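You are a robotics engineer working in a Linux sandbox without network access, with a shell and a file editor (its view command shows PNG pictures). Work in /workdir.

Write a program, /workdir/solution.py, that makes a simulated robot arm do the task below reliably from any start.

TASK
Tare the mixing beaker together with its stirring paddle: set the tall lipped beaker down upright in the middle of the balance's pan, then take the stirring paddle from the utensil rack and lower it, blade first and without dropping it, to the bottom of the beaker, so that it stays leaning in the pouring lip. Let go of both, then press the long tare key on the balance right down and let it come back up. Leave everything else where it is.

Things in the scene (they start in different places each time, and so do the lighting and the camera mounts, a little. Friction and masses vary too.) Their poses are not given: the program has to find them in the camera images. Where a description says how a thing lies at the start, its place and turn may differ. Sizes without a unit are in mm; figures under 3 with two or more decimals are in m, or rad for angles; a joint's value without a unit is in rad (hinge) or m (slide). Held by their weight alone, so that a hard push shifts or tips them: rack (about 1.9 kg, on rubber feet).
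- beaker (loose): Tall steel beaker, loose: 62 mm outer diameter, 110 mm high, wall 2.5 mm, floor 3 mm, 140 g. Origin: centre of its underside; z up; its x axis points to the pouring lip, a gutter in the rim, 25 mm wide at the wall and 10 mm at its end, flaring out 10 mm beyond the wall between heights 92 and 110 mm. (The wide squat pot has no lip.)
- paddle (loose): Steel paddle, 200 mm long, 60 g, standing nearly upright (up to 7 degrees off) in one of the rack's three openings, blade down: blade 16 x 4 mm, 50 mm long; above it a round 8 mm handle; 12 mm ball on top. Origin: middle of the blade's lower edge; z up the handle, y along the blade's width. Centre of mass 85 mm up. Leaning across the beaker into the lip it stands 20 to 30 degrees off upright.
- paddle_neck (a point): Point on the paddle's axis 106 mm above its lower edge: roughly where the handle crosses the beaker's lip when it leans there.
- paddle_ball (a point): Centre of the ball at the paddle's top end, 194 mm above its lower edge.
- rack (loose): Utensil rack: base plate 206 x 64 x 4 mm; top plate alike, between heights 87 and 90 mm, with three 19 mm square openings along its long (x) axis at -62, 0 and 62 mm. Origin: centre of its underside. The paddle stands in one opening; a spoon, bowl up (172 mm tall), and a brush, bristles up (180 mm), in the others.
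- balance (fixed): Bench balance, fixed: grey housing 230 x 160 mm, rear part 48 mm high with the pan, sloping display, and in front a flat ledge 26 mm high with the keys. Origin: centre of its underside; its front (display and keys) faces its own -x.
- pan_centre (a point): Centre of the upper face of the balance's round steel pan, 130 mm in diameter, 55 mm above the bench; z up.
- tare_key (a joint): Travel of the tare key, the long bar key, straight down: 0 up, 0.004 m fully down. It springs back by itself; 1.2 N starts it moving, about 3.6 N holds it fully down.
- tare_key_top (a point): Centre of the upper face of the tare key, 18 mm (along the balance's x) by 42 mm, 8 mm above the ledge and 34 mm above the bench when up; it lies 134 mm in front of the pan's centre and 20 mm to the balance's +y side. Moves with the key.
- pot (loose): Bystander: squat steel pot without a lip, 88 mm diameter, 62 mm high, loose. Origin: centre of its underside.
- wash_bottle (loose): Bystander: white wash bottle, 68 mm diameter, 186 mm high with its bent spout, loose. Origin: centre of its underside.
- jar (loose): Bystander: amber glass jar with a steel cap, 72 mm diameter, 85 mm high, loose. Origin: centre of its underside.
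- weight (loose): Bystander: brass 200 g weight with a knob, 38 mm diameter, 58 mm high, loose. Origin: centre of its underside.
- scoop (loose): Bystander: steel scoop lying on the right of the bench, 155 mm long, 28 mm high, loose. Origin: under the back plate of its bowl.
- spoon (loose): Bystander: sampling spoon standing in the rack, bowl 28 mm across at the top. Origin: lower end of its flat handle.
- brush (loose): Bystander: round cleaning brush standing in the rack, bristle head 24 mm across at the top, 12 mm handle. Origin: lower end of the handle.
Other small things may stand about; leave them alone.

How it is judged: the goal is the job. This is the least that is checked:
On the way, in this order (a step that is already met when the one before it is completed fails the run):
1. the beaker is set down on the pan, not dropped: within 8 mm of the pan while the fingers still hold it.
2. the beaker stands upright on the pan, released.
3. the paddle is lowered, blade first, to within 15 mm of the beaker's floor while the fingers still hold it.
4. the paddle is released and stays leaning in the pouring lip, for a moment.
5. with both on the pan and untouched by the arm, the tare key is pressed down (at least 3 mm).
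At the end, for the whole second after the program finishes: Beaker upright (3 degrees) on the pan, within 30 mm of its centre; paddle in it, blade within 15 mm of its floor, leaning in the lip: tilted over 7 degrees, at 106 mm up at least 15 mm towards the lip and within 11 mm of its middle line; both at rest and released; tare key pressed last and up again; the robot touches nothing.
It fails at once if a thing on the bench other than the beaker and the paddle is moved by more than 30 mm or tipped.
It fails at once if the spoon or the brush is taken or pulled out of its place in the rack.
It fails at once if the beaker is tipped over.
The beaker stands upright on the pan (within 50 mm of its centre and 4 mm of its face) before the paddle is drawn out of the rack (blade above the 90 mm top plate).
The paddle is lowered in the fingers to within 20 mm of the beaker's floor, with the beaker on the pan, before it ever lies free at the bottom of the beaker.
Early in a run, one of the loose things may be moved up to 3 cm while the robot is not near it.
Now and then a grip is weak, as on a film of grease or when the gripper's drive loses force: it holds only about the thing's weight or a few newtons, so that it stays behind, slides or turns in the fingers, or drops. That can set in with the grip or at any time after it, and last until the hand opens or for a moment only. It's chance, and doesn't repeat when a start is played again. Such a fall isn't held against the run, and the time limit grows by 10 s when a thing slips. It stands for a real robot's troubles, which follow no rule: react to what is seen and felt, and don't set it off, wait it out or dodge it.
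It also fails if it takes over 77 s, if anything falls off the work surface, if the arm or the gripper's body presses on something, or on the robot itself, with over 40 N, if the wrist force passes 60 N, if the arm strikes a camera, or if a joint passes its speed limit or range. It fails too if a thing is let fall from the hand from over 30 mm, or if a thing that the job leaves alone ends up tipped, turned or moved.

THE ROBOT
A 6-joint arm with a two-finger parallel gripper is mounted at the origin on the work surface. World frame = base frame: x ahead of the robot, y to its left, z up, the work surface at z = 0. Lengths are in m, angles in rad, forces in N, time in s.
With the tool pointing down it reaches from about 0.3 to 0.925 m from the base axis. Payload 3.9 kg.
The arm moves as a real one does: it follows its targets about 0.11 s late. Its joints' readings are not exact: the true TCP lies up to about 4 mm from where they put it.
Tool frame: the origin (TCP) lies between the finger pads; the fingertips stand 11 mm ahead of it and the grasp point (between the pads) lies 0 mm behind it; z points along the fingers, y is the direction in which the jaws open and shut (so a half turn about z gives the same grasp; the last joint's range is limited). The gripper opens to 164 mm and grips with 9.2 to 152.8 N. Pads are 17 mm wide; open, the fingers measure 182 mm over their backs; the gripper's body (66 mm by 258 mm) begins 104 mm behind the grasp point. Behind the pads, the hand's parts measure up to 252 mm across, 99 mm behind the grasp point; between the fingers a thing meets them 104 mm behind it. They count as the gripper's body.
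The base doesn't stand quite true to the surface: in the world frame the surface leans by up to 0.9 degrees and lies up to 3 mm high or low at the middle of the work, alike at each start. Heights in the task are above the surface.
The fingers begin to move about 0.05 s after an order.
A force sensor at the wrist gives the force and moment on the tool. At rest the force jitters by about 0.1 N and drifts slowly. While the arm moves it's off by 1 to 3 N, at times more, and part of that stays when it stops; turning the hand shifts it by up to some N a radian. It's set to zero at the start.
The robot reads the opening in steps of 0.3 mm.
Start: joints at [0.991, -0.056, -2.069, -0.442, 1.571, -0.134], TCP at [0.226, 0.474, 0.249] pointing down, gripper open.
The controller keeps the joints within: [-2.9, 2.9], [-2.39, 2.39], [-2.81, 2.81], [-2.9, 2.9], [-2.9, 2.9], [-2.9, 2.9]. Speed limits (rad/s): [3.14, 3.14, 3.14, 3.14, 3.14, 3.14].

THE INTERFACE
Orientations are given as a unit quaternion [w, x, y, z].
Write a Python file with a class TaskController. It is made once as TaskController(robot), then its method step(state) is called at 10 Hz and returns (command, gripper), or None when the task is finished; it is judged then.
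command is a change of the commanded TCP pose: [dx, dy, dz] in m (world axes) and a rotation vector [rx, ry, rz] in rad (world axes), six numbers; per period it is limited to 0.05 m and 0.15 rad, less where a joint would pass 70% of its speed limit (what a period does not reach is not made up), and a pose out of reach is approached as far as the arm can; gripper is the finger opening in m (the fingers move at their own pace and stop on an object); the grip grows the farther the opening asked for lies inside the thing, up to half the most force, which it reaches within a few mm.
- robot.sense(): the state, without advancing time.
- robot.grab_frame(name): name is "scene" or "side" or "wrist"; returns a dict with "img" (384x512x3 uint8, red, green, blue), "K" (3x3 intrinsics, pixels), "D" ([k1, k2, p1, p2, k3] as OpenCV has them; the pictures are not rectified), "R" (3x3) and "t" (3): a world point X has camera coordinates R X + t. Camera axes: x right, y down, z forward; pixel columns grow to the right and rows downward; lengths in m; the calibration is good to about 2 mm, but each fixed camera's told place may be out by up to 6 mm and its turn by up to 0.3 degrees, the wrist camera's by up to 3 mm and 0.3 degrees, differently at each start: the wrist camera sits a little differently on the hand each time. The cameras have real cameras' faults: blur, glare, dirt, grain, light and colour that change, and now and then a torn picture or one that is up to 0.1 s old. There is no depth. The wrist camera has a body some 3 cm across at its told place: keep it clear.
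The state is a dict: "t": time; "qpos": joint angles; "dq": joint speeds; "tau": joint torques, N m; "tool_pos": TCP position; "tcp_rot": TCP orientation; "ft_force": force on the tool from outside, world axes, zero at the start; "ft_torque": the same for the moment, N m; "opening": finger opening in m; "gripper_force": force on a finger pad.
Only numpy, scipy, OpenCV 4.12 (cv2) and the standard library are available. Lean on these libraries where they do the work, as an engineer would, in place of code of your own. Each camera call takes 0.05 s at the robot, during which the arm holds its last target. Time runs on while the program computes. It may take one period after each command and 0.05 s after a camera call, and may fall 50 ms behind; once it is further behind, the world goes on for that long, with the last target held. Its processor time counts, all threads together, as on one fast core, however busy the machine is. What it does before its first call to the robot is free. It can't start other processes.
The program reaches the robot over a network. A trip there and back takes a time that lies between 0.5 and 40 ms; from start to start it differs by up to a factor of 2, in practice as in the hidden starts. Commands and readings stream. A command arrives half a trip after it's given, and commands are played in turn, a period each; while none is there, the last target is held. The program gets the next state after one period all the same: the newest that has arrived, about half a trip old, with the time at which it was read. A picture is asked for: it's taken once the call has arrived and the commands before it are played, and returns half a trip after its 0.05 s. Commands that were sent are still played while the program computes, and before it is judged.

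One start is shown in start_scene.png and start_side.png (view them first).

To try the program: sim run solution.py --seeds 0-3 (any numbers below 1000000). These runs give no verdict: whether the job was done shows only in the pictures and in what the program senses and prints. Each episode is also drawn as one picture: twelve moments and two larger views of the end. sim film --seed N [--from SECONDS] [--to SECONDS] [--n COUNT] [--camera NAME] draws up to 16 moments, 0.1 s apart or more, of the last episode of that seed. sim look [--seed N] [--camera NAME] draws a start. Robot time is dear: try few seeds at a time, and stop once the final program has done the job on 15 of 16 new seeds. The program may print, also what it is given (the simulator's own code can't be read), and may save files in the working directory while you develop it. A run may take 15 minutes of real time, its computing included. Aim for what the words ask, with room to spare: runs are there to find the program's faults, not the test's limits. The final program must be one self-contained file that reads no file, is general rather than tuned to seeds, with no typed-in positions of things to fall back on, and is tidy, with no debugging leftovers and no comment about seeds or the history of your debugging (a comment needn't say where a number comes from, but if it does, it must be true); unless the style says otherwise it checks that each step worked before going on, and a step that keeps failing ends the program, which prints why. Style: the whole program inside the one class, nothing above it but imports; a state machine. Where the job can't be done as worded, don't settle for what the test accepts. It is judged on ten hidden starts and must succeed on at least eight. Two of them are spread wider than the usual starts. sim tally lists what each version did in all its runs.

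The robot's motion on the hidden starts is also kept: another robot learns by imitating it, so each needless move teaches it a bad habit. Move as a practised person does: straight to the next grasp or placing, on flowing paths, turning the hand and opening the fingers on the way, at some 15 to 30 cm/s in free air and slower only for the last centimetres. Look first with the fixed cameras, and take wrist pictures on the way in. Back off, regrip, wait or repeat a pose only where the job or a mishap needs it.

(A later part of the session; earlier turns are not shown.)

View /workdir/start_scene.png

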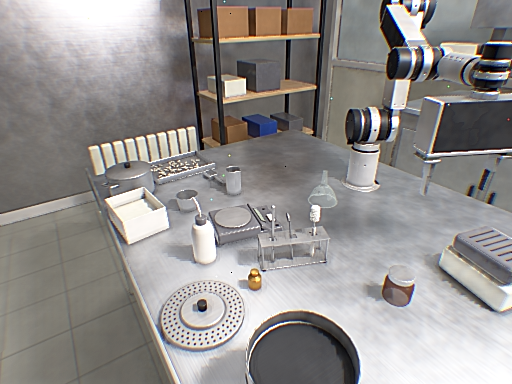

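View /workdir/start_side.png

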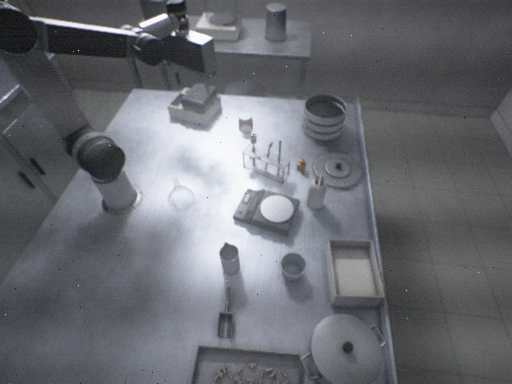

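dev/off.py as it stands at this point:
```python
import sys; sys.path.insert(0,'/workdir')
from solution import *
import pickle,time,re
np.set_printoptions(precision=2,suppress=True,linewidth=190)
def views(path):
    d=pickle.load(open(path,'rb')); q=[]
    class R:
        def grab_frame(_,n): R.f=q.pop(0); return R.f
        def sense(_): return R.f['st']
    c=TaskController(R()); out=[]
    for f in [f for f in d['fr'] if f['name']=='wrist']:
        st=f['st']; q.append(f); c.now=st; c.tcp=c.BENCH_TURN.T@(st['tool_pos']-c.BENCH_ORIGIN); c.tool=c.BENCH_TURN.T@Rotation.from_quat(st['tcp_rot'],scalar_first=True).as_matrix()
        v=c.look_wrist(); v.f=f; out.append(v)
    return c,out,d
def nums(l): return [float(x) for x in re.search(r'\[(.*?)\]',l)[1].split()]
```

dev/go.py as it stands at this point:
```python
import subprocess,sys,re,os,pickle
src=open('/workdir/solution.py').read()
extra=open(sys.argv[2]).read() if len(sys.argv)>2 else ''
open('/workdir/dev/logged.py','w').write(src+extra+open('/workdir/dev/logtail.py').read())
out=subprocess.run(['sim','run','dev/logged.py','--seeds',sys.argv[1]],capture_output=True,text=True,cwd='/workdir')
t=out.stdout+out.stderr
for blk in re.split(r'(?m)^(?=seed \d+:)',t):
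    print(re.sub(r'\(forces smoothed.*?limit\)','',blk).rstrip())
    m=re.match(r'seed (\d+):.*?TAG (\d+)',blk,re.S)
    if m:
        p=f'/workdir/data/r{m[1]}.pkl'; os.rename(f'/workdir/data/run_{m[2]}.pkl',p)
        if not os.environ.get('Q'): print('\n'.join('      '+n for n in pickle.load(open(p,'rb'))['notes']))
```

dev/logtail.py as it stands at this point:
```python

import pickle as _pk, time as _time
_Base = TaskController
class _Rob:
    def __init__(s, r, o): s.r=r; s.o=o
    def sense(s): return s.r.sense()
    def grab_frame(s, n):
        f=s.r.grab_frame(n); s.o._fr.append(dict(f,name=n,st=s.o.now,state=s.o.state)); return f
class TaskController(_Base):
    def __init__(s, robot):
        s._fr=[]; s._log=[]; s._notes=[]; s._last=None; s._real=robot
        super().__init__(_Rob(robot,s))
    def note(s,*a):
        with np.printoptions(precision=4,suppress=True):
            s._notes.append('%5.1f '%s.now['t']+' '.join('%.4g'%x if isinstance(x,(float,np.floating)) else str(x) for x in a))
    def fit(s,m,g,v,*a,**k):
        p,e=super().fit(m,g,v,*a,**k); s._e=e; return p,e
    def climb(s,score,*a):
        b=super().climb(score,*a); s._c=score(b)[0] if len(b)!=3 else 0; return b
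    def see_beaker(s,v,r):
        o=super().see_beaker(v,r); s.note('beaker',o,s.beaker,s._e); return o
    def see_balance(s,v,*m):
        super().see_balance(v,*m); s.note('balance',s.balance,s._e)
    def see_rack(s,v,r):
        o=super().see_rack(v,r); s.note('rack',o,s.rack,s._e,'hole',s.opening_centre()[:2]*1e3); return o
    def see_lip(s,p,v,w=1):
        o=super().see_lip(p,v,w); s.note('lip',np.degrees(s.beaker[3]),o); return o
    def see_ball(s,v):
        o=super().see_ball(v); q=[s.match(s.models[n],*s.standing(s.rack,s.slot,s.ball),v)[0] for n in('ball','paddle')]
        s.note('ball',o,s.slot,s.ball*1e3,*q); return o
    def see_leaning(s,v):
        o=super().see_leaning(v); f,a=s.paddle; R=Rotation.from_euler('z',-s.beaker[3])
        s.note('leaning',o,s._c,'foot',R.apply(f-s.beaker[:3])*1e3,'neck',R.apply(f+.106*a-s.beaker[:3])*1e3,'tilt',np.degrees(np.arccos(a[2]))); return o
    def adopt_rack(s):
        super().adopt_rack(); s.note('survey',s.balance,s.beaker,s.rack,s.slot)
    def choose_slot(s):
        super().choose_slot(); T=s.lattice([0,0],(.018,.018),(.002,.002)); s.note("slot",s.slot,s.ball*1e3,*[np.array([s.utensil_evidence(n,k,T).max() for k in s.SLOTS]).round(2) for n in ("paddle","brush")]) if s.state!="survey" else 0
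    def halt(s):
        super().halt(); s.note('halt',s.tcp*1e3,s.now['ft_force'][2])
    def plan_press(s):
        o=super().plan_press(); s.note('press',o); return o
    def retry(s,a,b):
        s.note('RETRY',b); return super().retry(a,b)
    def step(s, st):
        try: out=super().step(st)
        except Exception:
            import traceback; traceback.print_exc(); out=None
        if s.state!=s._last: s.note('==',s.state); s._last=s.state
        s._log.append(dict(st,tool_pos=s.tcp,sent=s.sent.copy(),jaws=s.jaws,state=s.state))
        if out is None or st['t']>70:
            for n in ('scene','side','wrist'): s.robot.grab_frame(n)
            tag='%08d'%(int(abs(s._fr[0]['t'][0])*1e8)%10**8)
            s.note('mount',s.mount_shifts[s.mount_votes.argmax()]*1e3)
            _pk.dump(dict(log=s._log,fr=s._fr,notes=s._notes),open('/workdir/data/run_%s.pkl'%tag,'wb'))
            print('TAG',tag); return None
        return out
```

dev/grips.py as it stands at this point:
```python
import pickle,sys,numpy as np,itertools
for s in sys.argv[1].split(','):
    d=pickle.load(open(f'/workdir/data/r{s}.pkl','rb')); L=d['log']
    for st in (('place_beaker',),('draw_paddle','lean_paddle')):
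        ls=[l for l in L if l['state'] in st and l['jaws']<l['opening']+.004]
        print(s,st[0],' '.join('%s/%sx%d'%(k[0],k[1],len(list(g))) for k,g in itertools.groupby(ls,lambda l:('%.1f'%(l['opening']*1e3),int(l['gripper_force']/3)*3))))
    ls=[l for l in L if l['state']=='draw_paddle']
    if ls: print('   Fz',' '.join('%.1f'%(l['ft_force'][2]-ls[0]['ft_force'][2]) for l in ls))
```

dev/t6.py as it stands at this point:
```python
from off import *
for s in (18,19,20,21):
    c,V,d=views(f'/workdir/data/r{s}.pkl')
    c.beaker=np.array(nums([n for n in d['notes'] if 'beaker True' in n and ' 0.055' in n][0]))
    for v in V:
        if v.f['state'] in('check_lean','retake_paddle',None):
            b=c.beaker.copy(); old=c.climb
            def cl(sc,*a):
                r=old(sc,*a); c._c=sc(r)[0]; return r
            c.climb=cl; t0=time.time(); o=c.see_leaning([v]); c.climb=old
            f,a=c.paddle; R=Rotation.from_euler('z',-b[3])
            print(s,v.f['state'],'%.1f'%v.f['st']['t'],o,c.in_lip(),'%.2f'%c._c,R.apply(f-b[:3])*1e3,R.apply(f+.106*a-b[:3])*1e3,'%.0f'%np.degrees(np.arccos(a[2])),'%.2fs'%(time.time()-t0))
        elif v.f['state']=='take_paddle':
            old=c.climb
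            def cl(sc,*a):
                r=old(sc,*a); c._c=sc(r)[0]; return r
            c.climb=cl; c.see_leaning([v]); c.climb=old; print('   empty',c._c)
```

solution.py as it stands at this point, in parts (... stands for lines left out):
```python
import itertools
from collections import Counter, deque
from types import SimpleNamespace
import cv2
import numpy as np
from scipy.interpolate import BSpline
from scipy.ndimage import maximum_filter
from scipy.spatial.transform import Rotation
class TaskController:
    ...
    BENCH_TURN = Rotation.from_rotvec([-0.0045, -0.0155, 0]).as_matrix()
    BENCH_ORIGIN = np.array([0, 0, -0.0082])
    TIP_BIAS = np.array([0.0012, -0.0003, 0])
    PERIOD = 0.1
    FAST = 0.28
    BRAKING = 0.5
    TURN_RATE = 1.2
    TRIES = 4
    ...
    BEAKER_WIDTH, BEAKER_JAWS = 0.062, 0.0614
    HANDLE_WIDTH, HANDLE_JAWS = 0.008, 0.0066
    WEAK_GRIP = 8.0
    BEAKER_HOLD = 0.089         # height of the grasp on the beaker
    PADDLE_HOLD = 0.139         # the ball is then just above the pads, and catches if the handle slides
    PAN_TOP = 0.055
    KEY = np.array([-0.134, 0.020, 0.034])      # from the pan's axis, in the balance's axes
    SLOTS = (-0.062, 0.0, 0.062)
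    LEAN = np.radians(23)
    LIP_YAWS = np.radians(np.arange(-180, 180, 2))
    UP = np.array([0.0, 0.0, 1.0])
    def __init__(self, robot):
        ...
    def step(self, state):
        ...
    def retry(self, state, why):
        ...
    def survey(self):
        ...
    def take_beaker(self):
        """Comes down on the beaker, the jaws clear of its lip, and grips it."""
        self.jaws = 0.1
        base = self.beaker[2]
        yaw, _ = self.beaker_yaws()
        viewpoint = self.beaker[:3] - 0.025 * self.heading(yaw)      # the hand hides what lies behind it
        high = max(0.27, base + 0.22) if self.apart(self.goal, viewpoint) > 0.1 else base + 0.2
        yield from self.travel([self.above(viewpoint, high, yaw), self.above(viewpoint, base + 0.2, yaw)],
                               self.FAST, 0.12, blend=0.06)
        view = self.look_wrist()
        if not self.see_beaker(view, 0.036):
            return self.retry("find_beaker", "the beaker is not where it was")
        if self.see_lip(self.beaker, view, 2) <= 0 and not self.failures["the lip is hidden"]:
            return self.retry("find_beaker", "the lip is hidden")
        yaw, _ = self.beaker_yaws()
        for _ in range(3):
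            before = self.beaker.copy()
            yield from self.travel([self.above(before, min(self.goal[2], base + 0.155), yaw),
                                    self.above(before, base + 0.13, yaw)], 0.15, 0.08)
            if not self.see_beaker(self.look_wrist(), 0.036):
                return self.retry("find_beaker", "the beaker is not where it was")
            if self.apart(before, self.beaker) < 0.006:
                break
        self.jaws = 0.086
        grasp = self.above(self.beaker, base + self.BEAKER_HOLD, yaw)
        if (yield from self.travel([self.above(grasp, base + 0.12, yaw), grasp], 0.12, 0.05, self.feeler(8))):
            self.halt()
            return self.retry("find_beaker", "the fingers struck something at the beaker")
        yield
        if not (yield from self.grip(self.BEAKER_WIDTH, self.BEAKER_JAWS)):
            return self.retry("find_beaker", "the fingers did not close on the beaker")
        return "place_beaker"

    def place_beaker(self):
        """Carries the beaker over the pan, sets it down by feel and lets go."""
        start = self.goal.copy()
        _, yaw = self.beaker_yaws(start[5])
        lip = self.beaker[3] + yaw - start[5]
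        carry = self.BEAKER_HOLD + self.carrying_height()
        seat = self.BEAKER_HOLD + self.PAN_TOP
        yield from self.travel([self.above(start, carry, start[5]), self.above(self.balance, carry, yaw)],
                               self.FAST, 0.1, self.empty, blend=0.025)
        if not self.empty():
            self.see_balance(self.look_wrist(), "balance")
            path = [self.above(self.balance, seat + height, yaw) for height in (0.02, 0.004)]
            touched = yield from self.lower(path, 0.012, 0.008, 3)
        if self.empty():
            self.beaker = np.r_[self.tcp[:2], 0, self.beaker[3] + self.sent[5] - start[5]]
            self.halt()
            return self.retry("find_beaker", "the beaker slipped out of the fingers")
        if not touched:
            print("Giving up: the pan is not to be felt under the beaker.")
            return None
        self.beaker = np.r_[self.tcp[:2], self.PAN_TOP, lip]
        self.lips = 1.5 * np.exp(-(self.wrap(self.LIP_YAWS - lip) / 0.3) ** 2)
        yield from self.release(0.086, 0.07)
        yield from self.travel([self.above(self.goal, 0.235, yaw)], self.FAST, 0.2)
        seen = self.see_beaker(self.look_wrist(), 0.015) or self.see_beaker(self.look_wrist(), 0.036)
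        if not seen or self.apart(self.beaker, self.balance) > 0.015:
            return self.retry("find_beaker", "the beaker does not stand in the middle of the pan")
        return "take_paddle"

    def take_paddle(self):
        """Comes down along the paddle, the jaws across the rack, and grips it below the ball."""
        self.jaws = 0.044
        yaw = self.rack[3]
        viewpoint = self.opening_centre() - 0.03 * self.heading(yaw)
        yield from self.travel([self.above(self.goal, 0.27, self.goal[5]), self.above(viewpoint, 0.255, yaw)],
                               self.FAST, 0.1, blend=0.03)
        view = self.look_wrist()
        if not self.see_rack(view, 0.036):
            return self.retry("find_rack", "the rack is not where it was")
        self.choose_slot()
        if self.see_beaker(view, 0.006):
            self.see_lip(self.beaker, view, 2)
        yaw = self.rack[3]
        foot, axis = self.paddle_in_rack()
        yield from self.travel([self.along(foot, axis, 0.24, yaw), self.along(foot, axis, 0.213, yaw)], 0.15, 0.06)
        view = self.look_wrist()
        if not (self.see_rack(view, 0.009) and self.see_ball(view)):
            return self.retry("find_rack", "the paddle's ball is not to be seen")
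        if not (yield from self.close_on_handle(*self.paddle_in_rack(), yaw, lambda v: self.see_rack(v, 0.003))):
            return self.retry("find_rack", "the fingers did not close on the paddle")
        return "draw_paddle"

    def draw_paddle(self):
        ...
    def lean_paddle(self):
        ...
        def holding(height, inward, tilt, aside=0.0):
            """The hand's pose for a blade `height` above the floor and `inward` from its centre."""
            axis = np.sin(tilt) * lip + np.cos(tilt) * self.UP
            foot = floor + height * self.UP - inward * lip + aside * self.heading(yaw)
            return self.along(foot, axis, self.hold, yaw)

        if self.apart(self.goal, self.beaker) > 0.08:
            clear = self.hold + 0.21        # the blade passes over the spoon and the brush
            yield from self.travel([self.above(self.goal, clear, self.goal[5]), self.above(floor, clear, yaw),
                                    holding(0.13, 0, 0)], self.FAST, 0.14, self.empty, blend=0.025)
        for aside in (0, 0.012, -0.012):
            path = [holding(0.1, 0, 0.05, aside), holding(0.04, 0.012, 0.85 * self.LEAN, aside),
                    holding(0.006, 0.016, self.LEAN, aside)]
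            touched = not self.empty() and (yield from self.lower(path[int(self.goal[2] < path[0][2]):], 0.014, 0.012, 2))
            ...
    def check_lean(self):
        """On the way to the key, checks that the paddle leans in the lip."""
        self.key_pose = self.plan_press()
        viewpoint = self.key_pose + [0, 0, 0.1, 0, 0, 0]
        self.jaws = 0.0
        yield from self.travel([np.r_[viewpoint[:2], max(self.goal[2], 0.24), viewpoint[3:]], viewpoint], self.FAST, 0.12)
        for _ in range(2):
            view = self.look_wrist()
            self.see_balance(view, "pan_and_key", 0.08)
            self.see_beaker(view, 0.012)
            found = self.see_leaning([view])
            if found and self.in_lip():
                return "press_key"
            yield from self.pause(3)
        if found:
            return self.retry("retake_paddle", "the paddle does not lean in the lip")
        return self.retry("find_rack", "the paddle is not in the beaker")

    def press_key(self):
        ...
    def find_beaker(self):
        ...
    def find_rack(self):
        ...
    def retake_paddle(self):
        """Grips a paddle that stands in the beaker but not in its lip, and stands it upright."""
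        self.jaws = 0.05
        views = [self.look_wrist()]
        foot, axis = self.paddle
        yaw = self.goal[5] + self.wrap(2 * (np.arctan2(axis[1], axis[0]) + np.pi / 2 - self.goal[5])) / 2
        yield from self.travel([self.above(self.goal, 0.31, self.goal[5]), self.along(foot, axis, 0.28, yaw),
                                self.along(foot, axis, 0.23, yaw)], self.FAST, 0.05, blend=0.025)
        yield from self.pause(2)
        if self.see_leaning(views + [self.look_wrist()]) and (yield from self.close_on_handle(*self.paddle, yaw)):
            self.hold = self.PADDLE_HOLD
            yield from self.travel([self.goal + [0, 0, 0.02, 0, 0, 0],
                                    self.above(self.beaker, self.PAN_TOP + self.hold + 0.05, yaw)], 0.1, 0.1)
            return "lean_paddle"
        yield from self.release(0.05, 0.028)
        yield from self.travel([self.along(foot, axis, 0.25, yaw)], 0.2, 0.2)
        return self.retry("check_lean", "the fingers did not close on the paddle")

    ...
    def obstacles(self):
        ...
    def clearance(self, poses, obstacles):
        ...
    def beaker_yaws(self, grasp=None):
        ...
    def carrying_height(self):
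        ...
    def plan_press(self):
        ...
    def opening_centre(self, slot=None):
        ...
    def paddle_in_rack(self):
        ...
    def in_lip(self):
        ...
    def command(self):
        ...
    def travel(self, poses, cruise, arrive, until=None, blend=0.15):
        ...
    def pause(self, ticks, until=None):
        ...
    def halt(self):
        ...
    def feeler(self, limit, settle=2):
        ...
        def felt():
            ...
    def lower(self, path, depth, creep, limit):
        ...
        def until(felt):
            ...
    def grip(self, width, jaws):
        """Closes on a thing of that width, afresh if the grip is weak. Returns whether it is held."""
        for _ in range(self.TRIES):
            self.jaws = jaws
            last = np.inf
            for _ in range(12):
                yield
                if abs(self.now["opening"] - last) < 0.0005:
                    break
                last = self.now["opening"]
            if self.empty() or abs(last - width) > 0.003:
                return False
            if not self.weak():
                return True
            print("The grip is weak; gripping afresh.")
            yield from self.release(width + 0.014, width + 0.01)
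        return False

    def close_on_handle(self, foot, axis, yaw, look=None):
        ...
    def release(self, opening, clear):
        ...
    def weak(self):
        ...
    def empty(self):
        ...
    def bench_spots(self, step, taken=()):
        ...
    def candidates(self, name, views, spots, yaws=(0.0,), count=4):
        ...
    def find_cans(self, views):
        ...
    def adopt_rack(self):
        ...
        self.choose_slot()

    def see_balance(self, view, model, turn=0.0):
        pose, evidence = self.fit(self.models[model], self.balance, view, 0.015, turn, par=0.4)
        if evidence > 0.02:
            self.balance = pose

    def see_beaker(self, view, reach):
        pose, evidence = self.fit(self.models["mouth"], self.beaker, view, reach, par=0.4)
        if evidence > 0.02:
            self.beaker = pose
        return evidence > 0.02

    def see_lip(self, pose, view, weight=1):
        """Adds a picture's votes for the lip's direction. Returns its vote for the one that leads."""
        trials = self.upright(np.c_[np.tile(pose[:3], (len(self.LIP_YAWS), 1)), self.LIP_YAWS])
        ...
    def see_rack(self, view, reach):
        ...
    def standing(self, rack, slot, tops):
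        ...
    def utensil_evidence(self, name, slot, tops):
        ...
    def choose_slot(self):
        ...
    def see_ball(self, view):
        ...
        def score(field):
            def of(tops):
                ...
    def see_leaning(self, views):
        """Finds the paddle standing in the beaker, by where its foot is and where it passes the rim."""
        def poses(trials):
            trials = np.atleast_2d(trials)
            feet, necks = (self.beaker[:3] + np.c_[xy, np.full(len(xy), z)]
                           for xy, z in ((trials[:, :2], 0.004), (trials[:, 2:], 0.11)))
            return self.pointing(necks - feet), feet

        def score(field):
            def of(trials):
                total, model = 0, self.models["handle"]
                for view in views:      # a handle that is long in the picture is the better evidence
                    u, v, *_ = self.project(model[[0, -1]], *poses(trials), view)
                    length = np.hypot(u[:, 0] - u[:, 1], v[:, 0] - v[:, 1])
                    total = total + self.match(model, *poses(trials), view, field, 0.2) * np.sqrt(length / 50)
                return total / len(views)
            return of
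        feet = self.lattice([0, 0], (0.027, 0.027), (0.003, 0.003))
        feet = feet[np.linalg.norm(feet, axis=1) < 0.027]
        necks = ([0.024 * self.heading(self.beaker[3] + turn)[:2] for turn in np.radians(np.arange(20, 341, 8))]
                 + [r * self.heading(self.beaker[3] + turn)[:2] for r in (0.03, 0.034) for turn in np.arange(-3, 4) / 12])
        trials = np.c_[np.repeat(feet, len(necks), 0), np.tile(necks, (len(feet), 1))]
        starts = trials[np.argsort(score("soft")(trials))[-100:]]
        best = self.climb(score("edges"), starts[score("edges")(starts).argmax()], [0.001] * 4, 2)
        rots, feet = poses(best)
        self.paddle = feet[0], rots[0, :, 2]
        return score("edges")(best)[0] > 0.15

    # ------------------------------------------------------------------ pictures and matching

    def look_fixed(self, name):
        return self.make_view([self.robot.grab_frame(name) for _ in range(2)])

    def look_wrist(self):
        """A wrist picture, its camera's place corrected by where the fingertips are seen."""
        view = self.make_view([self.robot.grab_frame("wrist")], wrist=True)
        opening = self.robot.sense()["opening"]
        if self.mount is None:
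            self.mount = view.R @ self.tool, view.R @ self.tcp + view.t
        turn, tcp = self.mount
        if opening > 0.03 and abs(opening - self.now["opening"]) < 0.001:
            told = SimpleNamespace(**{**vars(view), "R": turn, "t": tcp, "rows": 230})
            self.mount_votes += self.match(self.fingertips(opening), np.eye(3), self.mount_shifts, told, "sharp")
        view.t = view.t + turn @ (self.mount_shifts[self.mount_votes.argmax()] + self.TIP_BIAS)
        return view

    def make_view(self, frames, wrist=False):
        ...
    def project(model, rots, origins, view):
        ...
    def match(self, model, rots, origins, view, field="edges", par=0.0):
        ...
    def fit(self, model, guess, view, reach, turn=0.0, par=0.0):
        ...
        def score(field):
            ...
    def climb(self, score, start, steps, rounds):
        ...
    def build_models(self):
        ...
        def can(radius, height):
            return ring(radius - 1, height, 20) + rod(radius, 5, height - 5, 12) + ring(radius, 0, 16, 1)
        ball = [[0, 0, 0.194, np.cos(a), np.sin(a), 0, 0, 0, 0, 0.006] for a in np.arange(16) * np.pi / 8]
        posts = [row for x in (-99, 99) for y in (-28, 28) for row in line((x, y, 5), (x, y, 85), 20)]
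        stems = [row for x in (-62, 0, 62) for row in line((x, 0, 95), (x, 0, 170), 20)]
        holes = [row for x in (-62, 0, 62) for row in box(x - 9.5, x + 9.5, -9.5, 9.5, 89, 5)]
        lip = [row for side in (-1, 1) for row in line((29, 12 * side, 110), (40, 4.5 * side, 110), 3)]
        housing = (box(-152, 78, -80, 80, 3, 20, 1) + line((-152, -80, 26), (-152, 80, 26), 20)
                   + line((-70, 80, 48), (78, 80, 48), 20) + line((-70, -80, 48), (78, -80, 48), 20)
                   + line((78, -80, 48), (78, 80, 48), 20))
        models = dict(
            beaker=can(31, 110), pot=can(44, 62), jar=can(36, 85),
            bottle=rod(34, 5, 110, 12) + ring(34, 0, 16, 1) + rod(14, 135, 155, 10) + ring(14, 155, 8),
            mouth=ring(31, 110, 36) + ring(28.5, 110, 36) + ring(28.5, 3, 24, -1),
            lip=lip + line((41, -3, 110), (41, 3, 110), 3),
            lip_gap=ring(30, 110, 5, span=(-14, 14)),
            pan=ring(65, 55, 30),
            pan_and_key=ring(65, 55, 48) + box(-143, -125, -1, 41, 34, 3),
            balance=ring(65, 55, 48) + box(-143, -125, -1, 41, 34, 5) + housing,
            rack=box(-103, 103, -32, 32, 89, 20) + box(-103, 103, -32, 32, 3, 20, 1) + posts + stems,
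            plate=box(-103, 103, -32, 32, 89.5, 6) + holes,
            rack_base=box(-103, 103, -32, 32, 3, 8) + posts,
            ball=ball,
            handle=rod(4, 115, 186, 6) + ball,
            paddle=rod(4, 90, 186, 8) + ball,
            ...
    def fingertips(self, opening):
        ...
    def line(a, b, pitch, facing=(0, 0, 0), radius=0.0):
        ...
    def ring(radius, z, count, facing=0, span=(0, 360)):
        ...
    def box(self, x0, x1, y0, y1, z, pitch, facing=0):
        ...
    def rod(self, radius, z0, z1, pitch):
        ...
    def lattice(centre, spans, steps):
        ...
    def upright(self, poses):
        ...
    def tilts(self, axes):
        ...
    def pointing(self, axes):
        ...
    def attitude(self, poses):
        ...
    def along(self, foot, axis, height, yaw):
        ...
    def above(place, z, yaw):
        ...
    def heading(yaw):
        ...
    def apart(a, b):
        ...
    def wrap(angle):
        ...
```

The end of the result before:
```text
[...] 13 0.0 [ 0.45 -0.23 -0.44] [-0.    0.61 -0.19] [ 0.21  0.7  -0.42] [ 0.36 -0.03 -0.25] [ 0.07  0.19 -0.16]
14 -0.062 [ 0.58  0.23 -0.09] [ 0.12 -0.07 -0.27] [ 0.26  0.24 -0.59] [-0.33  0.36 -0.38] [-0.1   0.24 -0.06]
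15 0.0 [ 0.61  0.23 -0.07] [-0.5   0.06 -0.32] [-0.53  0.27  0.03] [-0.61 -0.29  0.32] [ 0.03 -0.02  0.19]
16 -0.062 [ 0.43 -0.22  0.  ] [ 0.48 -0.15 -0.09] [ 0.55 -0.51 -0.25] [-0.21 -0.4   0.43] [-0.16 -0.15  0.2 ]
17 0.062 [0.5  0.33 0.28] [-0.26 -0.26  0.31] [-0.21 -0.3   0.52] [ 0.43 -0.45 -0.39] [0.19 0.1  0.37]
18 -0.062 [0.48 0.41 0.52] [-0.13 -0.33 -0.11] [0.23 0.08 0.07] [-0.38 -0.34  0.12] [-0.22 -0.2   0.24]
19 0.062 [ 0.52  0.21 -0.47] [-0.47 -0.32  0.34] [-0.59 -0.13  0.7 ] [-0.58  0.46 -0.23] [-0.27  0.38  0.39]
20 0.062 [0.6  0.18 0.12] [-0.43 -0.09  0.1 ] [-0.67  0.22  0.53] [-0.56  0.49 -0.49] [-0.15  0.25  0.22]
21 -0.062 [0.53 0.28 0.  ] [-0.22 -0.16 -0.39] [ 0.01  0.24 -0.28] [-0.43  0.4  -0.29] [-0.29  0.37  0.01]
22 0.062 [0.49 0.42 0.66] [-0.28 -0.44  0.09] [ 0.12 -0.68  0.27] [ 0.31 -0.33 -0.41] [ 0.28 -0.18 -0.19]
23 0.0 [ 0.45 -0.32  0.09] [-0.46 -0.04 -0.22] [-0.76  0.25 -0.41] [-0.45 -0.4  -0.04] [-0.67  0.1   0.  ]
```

```bash
cd /workdir; python3 - <<'E'
s=open('solution.py').read()
def rep(a,b):
    global s
    assert s.count(a)==1,a
    s=s.replace(a,b)
rep("paddle=rod(4, 90, 186, 8) + ball,","paddle=rod(4, 90, 150, 10) + rod(4, 150, 188, 5) + ball,")
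rep('''        seen = self.see_beaker(self.look_wrist(), 0.015) or self.see_beaker(self.look_wrist(), 0.036)
''','''        seen = self.see_beaker(self.look_wrist(), 0.015, 0.006) or self.see_beaker(self.look_wrist(), 0.036, 0.006)
''')
rep('''        if self.see_beaker(view, 0.006):
            self.see_lip(self.beaker, view, 2)
''','''        mouth, evidence = self.fit(self.models["mouth"], self.beaker, view, 0.009, par=0.4)
        if evidence > 0.1:
            self.see_lip(mouth, view, 2)
''')
rep('''    def see_beaker(self, view, reach):
        pose, evidence = self.fit(self.models["mouth"], self.beaker, view, reach, par=0.4)
        if evidence > 0.02:
''','''    def see_beaker(self, view, reach, slack=0.0):
        """Whether the beaker is seen. Its pose is kept if the picture agrees with it within `slack`."""
        pose, evidence = self.fit(self.models["mouth"], self.beaker, view, reach, par=0.4)
        if evidence > 0.02 and self.apart(pose, self.beaker) >= slack:
''')
a=s.index("        for _ in range(2):\n            view = self.look_wrist()\n            self.see_balance(view, \"pan_and_key\""); b=s.index('        return self.retry("find_rack", "the paddle is not in the beaker")')
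s=s[:a]+'''        view = self.look_wrist()
        self.see_balance(view, "pan_and_key", 0.08)
        if self.see_leaning([view]) > 0.25 and self.in_lip():
            return "press_key"
        yield from self.pause(3)
        views = [self.look_wrist(), self.look_aligned("scene"), self.look_aligned("side")]
        self.see_balance(views[0], "pan_and_key", 0.08)
        self.see_beaker(views[0], 0.02, 0.003)
        if self.see_leaning(views) > 0.25:
            return "press_key" if self.in_lip() else self.retry("retake_paddle", "the paddle does not lean in the lip")
'''+s[b:]
rep('''        self.key_pose = self.plan_press()
        viewpoint = self.key_pose + [0, 0, 0.1, 0, 0, 0]
''','''        viewpoint = self.plan_press() + [0, 0, 0.09, 0, 0, 0]
''')
rep("viewpoint[3:]], viewpoint], self.FAST, 0.12)","viewpoint[3:]], viewpoint],\n                               self.FAST, 0.1, blend=0.05)")
rep('''        views = [self.look_wrist()]
        foot, axis''','''        foot, axis''')
rep('''self.along(foot, axis, 0.23, yaw)], self.FAST, 0.05, blend=0.025)
        yield from self.pause(2)
        if self.see_leaning(views + [self.look_wrist()]) and (yield from self.close_on_handle(*self.paddle, yaw)):''','''self.along(foot, axis, 0.22, yaw)], self.FAST, 0.1, blend=0.025)
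        if (yield from self.close_on_handle(foot, axis, yaw)):''')
rep("return total / len(views)","return total")
rep('''return score("edges")(best)[0] > 0.15''','''return score("edges")(best)[0]''')
rep('''"""Finds the paddle standing in the beaker, by where its foot is and where it passes the rim."""''','''"""Fits the paddle in the beaker, by where it stands and where it passes the rim. Returns the evidence."""''')
rep('''    def look_wrist(self):''','''    def look_aligned(self, name):
        """A fixed camera's picture, its place corrected to agree with the wrist camera on the balance."""
        view = self.look_fixed(name)
        pose, evidence = self.fit(self.models["balance"], self.balance, view, 0.012, par=0.25)
        if evidence > 0:
            view.t = view.t + view.R @ (pose - self.balance)[:3]
        return view

    def look_wrist(self):''')
rep("0.014, 0.012, 2))","0.01, 0.012, 2))")
rep("abs(last - width) > 0.003","abs(last - width) > 0.002")
open('solution.py','w').write(s)
s=open('dev/logtail.py').read()
s=s.replace("def see_beaker(s,v,r):\n        o=super().see_beaker(v,r)","def see_beaker(s,v,*r):\n        o=super().see_beaker(v,*r)").replace("'leaning',o,s._c,","'leaning',len(v),o,")
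open('dev/logtail.py','w').write(s)
E
cat > dev/t6.py <<'E'
from off import *
for s in sys.argv[1].split(','):
    c,V,d=views(f'/workdir/data/r{s}.pkl')
    c.beaker=np.array(nums([n for n in d['notes'] if 'beaker True' in n and ' 0.055' in n][0]))
    c.balance=np.array(nums([n for n in d['notes'] if 'balance' in n][-1]))
    c.robot.grab_frame=lambda n:[f for f in d['fr'] if f['name']==n][-1]
    fx=[c.look_aligned('scene'),c.look_aligned('side')]
    c.robot.grab_frame=lambda n:[f for f in d['fr'] if f['name']==n][0]
    f0=[c.look_aligned('scene'),c.look_aligned('side')]
    for n,vs in(('w',V[-1:]),('fixed',fx),('all',fx+V[-1:]),('none',f0)):
        o=c.see_leaning(vs); b=c.beaker; f,a=c.paddle; R=Rotation.from_euler('z',-b[3])
        print(s,n,'%.2f'%o,c.in_lip(),R.apply(f-b[:3])*1e3,R.apply(f+.106*a-b[:3])*1e3)
E
OMP_NUM_THREADS=1 python3 dev/t6.py 18,19,20,21; python3 dev/go.py 100-105 | grep -v -E '== |press \[|mount|TAG|drawn'; python3 dev/grips.py 100,101,102,103,104,105
```

```text
18 w 0.85 True [-18.36   0.05   4.  ] [29.83  0.87 98.41]
18 fixed 0.36 True [-6.92  9.31  4.  ] [ 33.27   1.04 101.74]
18 all 1.14 True [-11.86   4.83   4.  ] [ 30.53   0.63 101.06]
18 none 0.14 True [  2.55 -11.75   4.  ] [ 36.31   8.47 102.42]
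19 w 0.37 True [-22.38  -7.85   4.  ] [24.82 -3.11 98.8 ]
19 fixed 0.34 True [-2.64  3.78  4.  ] [ 34.7    1.64 103.18]
19 all 0.62 True [-8.85 -3.15  4.  ] [ 31.19  -1.2  102.13]
19 none 0.06 False [15.11 10.57  4.  ] [  0.21  27.26 107.61]
20 w 0.31 True [ -9.59 -10.32   4.  ] [ 30.55  -3.41 101.86]
20 fixed 0.25 False [-17.8  -13.77   4.  ] [19.73 15.85 98.61]
20 all 0.44 True [-8.36 -9.63  4.  ] [ 30.91  -2.88 102.23]
20 none -0.07 False [-26.83   4.28   4.  ] [ -7.08  26.4  105.77]
21 w 0.68 True [-12.69  10.73   4.  ] [ 29.85   3.51 100.82]
21 fixed 0.24 False [15.32 -3.03  4.  ] [ 40.88  -1.56 106.86]
21 all 0.76 True [-9.58 11.29  4.  ] [ 31.58   4.18 101.42]
21 none -0.19 False [-16.44   9.25   4.  ] [  4.34  22.44 107.1 ]

seed 100: ran (24.52 s, 0.5 s of it while the program computed)
  peaks : {'wrist_N': 19.64, 'joint_speed': 0.37}
  printed:
    Done: beaker and paddle are on the pan and the tare key has been pressed.
        0.0 lip -26 0.2706
        0.0 lip -40 0.125
        0.0 survey [ 0.582  -0.094   0.     -0.2094] [ 0.482  -0.31    0.     -0.6981] [0.455 0.343 0.    0.035] -0.062
        3.9 beaker True [ 0.5015 -0.2805  0.     -0.6981] 0.3919
        3.9 lip -54 0.1273
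        4.7 beaker True [ 0.5    -0.2865  0.     -0.9425] 0.3071
        4.8 beaker True [ 0.5007 -0.2855  0.     -0.9425] 0.2491
        7.1 balance [ 0.5872 -0.0912  0.     -0.2094] 0.1473
        8.2 halt [587.7024 -91.1075 144.8465] 5.486
        8.8 beaker True [ 0.5877 -0.0911  0.055  -1.5002] 0.2698
       10.8 rack True [0.463  0.3495 0.     0.06  ] 0.08145 hole [401.1116 345.7822]
       10.8 slot -0.062 [0. 0.] [ 0.35 -0.67 -0.55] [-0.61 -0.18 -0.54]
       11.4 rack True [0.4625 0.3497 0.     0.0425] 0.2671 hole [400.556  347.1158]
       11.4 ball True -0.062 [-1.   -0.25] 0.6318 0.72
       12.3 rack True [0.4625 0.35   0.     0.0475] 0.2458 hole [400.5699 347.0561]
       18.1 halt [ 590.8592 -129.2054  187.7589] 1.498
       20.1 balance [ 0.5905 -0.0915  0.     -0.2219] 0.4053
       20.1 leaning 1 0.6738 foot [-10.3983  -5.2797   4.    ] neck [ 30.9099  -1.6807 101.5535] tilt 23.03
       22.4 halt [464.6476 -42.2121  41.2469] 14.34
seed 101: ran (21.11 s, 0.44 s of it while the program computed)
  peaks : {'wrist_N': 19.02, 'joint_speed': 0.26}
  printed:
    Done: beaker and paddle are on the pan and the tare key has been pressed.
        0.0 lip -124 0.4319
        0.0 lip -124 0.1305
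        0.0 survey [0.628  0.048  0.     0.0697] [ 0.5     0.348   0.     -2.1642] [ 0.573  -0.2     0.     -0.1921] -0.062
        2.0 beaker True [ 0.5002  0.35    0.     -2.1642] 0.4408
        2.0 lip -128 0.8427
        2.7 beaker True [ 0.4997  0.3508  0.     -2.234 ] 0.3526
        5.3 balance [0.629  0.0517 0.     0.0697] 0.1475
        6.5 halt [629.3577  52.1349 144.6543] 2.936
        7.1 beaker True [ 0.6294  0.0521  0.055  -1.7908] 0.2902
        8.4 rack True [ 0.574  -0.1945  0.     -0.2221] 0.186 hole [ 513.5226 -180.844 ]
        8.4 slot -0.062 [0. 0.] [ 0.84 -0.2  -0.66] [-0.33 -0.46  0.25]
        8.9 rack True [ 0.5745 -0.1955  0.     -0.2246] 0.2815 hole [ 514.057  -181.6928]
        8.9 ball True -0.062 [-0.75  1.5 ] 0.7907 0.7262
        9.8 rack True [ 0.5755 -0.1955  0.     -0.2296] 0.2831 hole [ 515.1267 -181.3908]
       14.8 halt [621.4661  14.8665 187.9087] 4.252
       16.7 balance [0.63   0.053  0.     0.0597] 0.412
       16.7 leaning 1 0.6289 foot [-4.7253  5.0914  4.    ] neck [ 32.3507   3.1777 103.286 ] tilt 20.5
       18.9 halt [495.4984  65.3216  41.242 ] 13.68
seed 102: ran (21.54 s, 0.62 s of it while the program computed)
  peaks : {'wrist_N': 17.9, 'joint_speed': 0.36}
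  printed:
    Done: beaker and paddle are on the pan and the tare key has been pressed.
        0.0 lip -44 0.7522
        0.0 lip -42 0.1303
        0.0 survey [ 0.668  -0.038   0.     -0.1047] [ 0.552  0.234  0.    -0.733] [ 0.512  -0.249   0.     -0.2271] 0
        2.4 beaker True [ 0.5307  0.2323  0.     -0.733 ] 0.3908
        2.4 lip -40 0.7972
        3.0 beaker True [ 0.5305  0.233   0.     -0.6981] 0.2274
        5.6 balance [ 0.6675 -0.0305  0.     -0.1047] 0.2089
        6.7 halt [667.9395 -30.1756 144.8423] 3.773
        7.3 beaker True [ 0.6679 -0.0302  0.055  -1.3769] 0.2007
        8.6 rack True [ 0.5112 -0.2435  0.     -0.2171] 0.1909 hole [ 511.25 -243.5 ]
        8.6 slot 0 [0. 0.] [-0.01  0.29 -0.52] [ 0.6  -0.49 -0.69]
        8.6 lip -80 0.2663
        9.1 rack True [ 0.5115 -0.244   0.     -0.2096] 0.2449 hole [ 511.5 -244. ]
        9.1 ball True 0 [-1.5   0.75] 0.5825 0.519
       10.1 rack True [ 0.5115 -0.2435  0.     -0.2121] 0.2345 hole [ 511.5 -243.5]
       15.1 halt [675.0488 -67.7339 187.8295] 1.699
       17.1 balance [ 0.671  -0.0328  0.     -0.0922] 0.3566
       17.1 leaning 1 0.6763 foot [-15.2336 -11.5299   4.    ] neck [ 26.7478  -5.6828 101.1564] tilt 23.57
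       19.4 halt [539.8329  -0.1604  41.2439] 11.19
seed 103: ran (23.47 s, 0.42 s of it while the program computed)
  peaks : {'wrist_N': 17.2, 'joint_speed': 0.4}
  printed:
    Done: beaker and paddle are on the pan and the tare key has been pressed.
        0.0 lip 72 0.2647
        0.0 lip 72 0.504
        0.0 survey [ 0.688  -0.014   0.      0.1744] [ 0.396  -0.22    0.      1.2566] [ 0.428   0.202   0.     -0.1921] -0.062
        3.6 beaker True [ 0.3867 -0.2347  0.      1.2566] 0.3245
        3.6 lip 72 0.4031
        4.1 beaker True [ 0.3872 -0.2335  0.      1.2566] 0.284
        6.9 balance [ 0.6957 -0.0147  0.      0.1744] 0.2466
        8.0 halt [696.0708 -14.4344 144.631 ] 3.566
        8.6 beaker True [ 0.6961 -0.0144  0.055   1.5026] 0.2015
       10.4 rack True [ 0.4358  0.2032  0.     -0.1846] 0.259 hole [374.8032 214.6291]
       10.4 slot -0.062 [-6.  0.] [-0.15 -0.52 -0.42] [-0.7   0.66 -0.42]
       10.8 rack True [ 0.4323  0.204   0.     -0.1896] 0.3915 hole [371.3608 215.6837]
       10.8 ball True -0.062 [-1.25  0.25] 0.6656 0.647
       11.8 rack True [ 0.4323  0.2045  0.     -0.1896] 0.3349 hole [371.3608 216.1837]
       17.2 halt [699.1362  24.2651 189.0135] 2.409
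       19.1 balance [ 0.697  -0.0132  0.      0.1944] 0.4269
       19.1 leaning 1 0.558 foot [-20.3284   4.1238   4.    ] neck [29.7566 -0.235  97.3193] tilt 28.31
       21.3 halt [562.0781 -19.2024  41.2189] 11.44
seed 104: ran (24.38 s, 0.55 s of it while the program computed)
  peaks : {'wrist_N': 16.39, 'joint_speed': 0.36}
  printed:
    Done: beaker and paddle are on the pan and the tare key has been pressed.
        0.0 lip 92 0.2002
        0.0 lip 94 0.2617
        0.0 survey [ 0.706   0.046   0.     -0.2094] [ 0.42   -0.27    0.      1.6406] [ 0.549  0.429  0.    -0.035] 0
        3.9 beaker True [ 0.4038 -0.2838  0.      1.6406] 0.5018
        3.9 lip 94 0.4238
        4.5 beaker True [ 0.404  -0.283   0.      1.6406] 0.3513
        7.5 balance [ 0.7145  0.0515  0.     -0.2094] 0.2593
        8.7 halt [714.809   51.8203 144.6835] 1.724
        9.3 beaker True [0.7148 0.0518 0.055  1.5503] 0.2616
       11.1 rack True [ 0.5533  0.4283  0.     -0.0175] 0.2075 hole [553.25 428.25]
       11.1 slot 0 [0. 0.] [-0.27  0.48 -0.09] [-0.31 -0.37  0.9 ]
       11.1 lip 92 0.325
       11.6 rack True [ 0.5538  0.4273  0.     -0.0225] 0.203 hole [553.75 427.25]
       11.6 ball True 0 [-1.75  1.25] 0.6783 0.6557
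       12.6 rack True [ 0.5538  0.4275  0.     -0.0175] 0.2605 hole [553.75 427.5 ]
       18.2 halt [714.0803  90.6231 189.3598] 3.396
       20.0 balance [ 0.7153  0.053   0.     -0.1744] 0.3685
       20.0 leaning 1 0.4968 foot [-29.6502  10.5412   4.    ] neck [26.236   1.137  93.5785] tilt 32.32
       22.2 halt [587.1648  96.3023  41.2427] 10.15
seed 105: ran (26.17 s, 0.3 s of it while the program computed)
  peaks : {'wrist_N': 20.18, 'joint_speed': 0.39}
  printed:
    The grip on the paddle gave way; going on with find_rack.
    Done: beaker and paddle are on the pan and the tare key has been pressed.
6 run
        0.0 lip -170 -0.02481
        0.0 lip -166 -0.06686
        0.0 survey [0.598 0.106 0.    0.   ] [ 0.506   0.278   0.     -2.8972] [ 0.393  -0.228   0.      0.1571] 0.062
        2.0 beaker True [ 0.5233  0.3088  0.     -2.8972] 0.4704
        2.0 lip -170 0.2139
        2.8 beaker True [ 0.5223  0.308   0.     -2.9671] 0.3939
        5.4 balance [0.6027 0.115  0.     0.    ] 0.2037
        6.6 halt [603.2402 115.3581 144.8757] 6.509
        7.2 beaker True [ 0.6032  0.1154  0.055  -4.4417] 0.2469
        8.8 rack True [ 0.4008 -0.2152  0.      0.0771] 0.1914 hole [ 462.5659 -210.4758]
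        8.8 slot 0.062 [-2.  2.] [-0.04 -0.42  0.43] [ 0.26 -0.3  -0.25]
        8.8 lip 106 0.2389
        9.4 rack True [ 0.3985 -0.2162  0.      0.0896] 0.1407 hole [ 460.2514 -210.7035]
        9.4 ball True 0.062 [-1.5  1.5] 0.6144 0.6134
       10.3 rack True [ 0.3983 -0.2152  0.      0.0771] 0.12 hole [ 460.0659 -210.4758]
       11.5 halt [ 459.9977 -210.2183  149.9178] -0.8552
       11.5 RETRY the grip on the paddle gave way
       12.9 rack True [ 0.3983 -0.2145  0.      0.0771] 0.3122 hole [ 460.0659 -209.7258]
       12.9 slot 0.062 [0. 2.] [-0.08 -0.16  1.05] [ 0.83 -0.26  0.05]
       12.9 ball True 0.062 [-0.5   0.75] 0.4924 0.4894
       13.5 rack True [ 0.3978 -0.2155  0.      0.0846] 0.2999 hole [ 459.5284 -210.2623]
       13.5 slot 0.062 [2. 0.] [-0.08 -0.38  1.23] [ 0.83 -0.59 -0.17]
       13.5 lip 106 0.3659
       13.9 rack True [ 0.3985 -0.2155  0.      0.0796] 0.2006 hole [ 460.3038 -210.5713]
       13.9 ball True 0.062 [-0.25  1.5 ] 0.5576 0.5552
       14.9 rack True [ 0.3983 -0.213   0.      0.0546] 0.1342 hole [ 460.1577 -209.6177]
       20.0 halt [593.5548 152.8839 191.9745] 5.111
       21.8 balance [0.6042 0.116  0.     0.0225] 0.377
       21.8 leaning 1 0.4072 foot [-27.2651   1.0562   4.    ] neck [26.5971 -2.644  95.2204] tilt 30.62
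       24.0 halt [470.294  133.3627  41.2596] 14.34
100 place_beaker 62.0/21x23 85.1/0x1 85.8/0x1 86.1/0x1
100 draw_paddle 7.3/24x53 48.2/0x1 49.7/0x1 49.9/0x2
   Fz 0.0 0.8 -2.9 -1.8 -2.1 -1.6 -1.5 -1.5 -2.0 -1.5 -2.6 -3.1 -2.9
101 place_beaker 62.0/21x27 85.1/0x1 85.8/0x1 86.1/0x1
101 draw_paddle 7.3/24x45 48.2/0x1 49.7/0x1 49.9/0x2
   Fz 0.0 1.7 -2.2 -2.8 -2.4 -1.7 -1.8 -1.7 -1.4 -1.1 -2.6 -0.9 -1.4
102 place_beaker 62.0/27x26 84.8/0x1 85.8/0x1 86.1/0x1
102 draw_paddle 7.3/24x45 47.9/0x1 49.7/0x1 49.9/0x2
   Fz 0.0 2.3 -2.9 -1.6 -1.0 -1.4 -1.2 -1.0 -1.7 -1.8 -2.2 -2.9 -2.6
103 place_beaker 62.0/24x28 85.1/0x1 85.8/0x1 86.1/0x1
103 draw_paddle 7.3/24x49 48.2/0x1 49.7/0x1 49.9/0x2
   Fz 0.0 0.3 -2.9 -2.9 -1.8 -2.8 -2.1 -1.9 -2.4 -2.4 -2.6 -2.6 -3.2
104 place_beaker 62.0/21x31 84.8/0x1 85.8/0x1 86.1/0x1
104 draw_paddle 7.3/24x50 47.9/0x1 49.7/0x1 49.9/0x2
   Fz 0.0 1.1 -2.9 -2.7 -1.9 -0.9 -1.5 -1.3 -2.2 -1.8 -2.5 -2.8 -2.5
105 place_beaker 62.0/27x27 85.1/0x1 85.8/0x1 86.1/0x1
105 draw_paddle 7.3/24x2 7.8/3x5 7.3/24x33 7.5/12x1 7.8/3x1 7.3/27x11 48.2/0x1 49.7/0x1 49.9/0x2
   Fz 0.0 0.4 -1.7 -1.5 -0.6 -2.0 -0.3 0.2 0.9 -2.3 -2.9 -1.1 -1.3 -1.7 -1.3 -1.6 -1.6 -2.8 -2.3 -2.9
```

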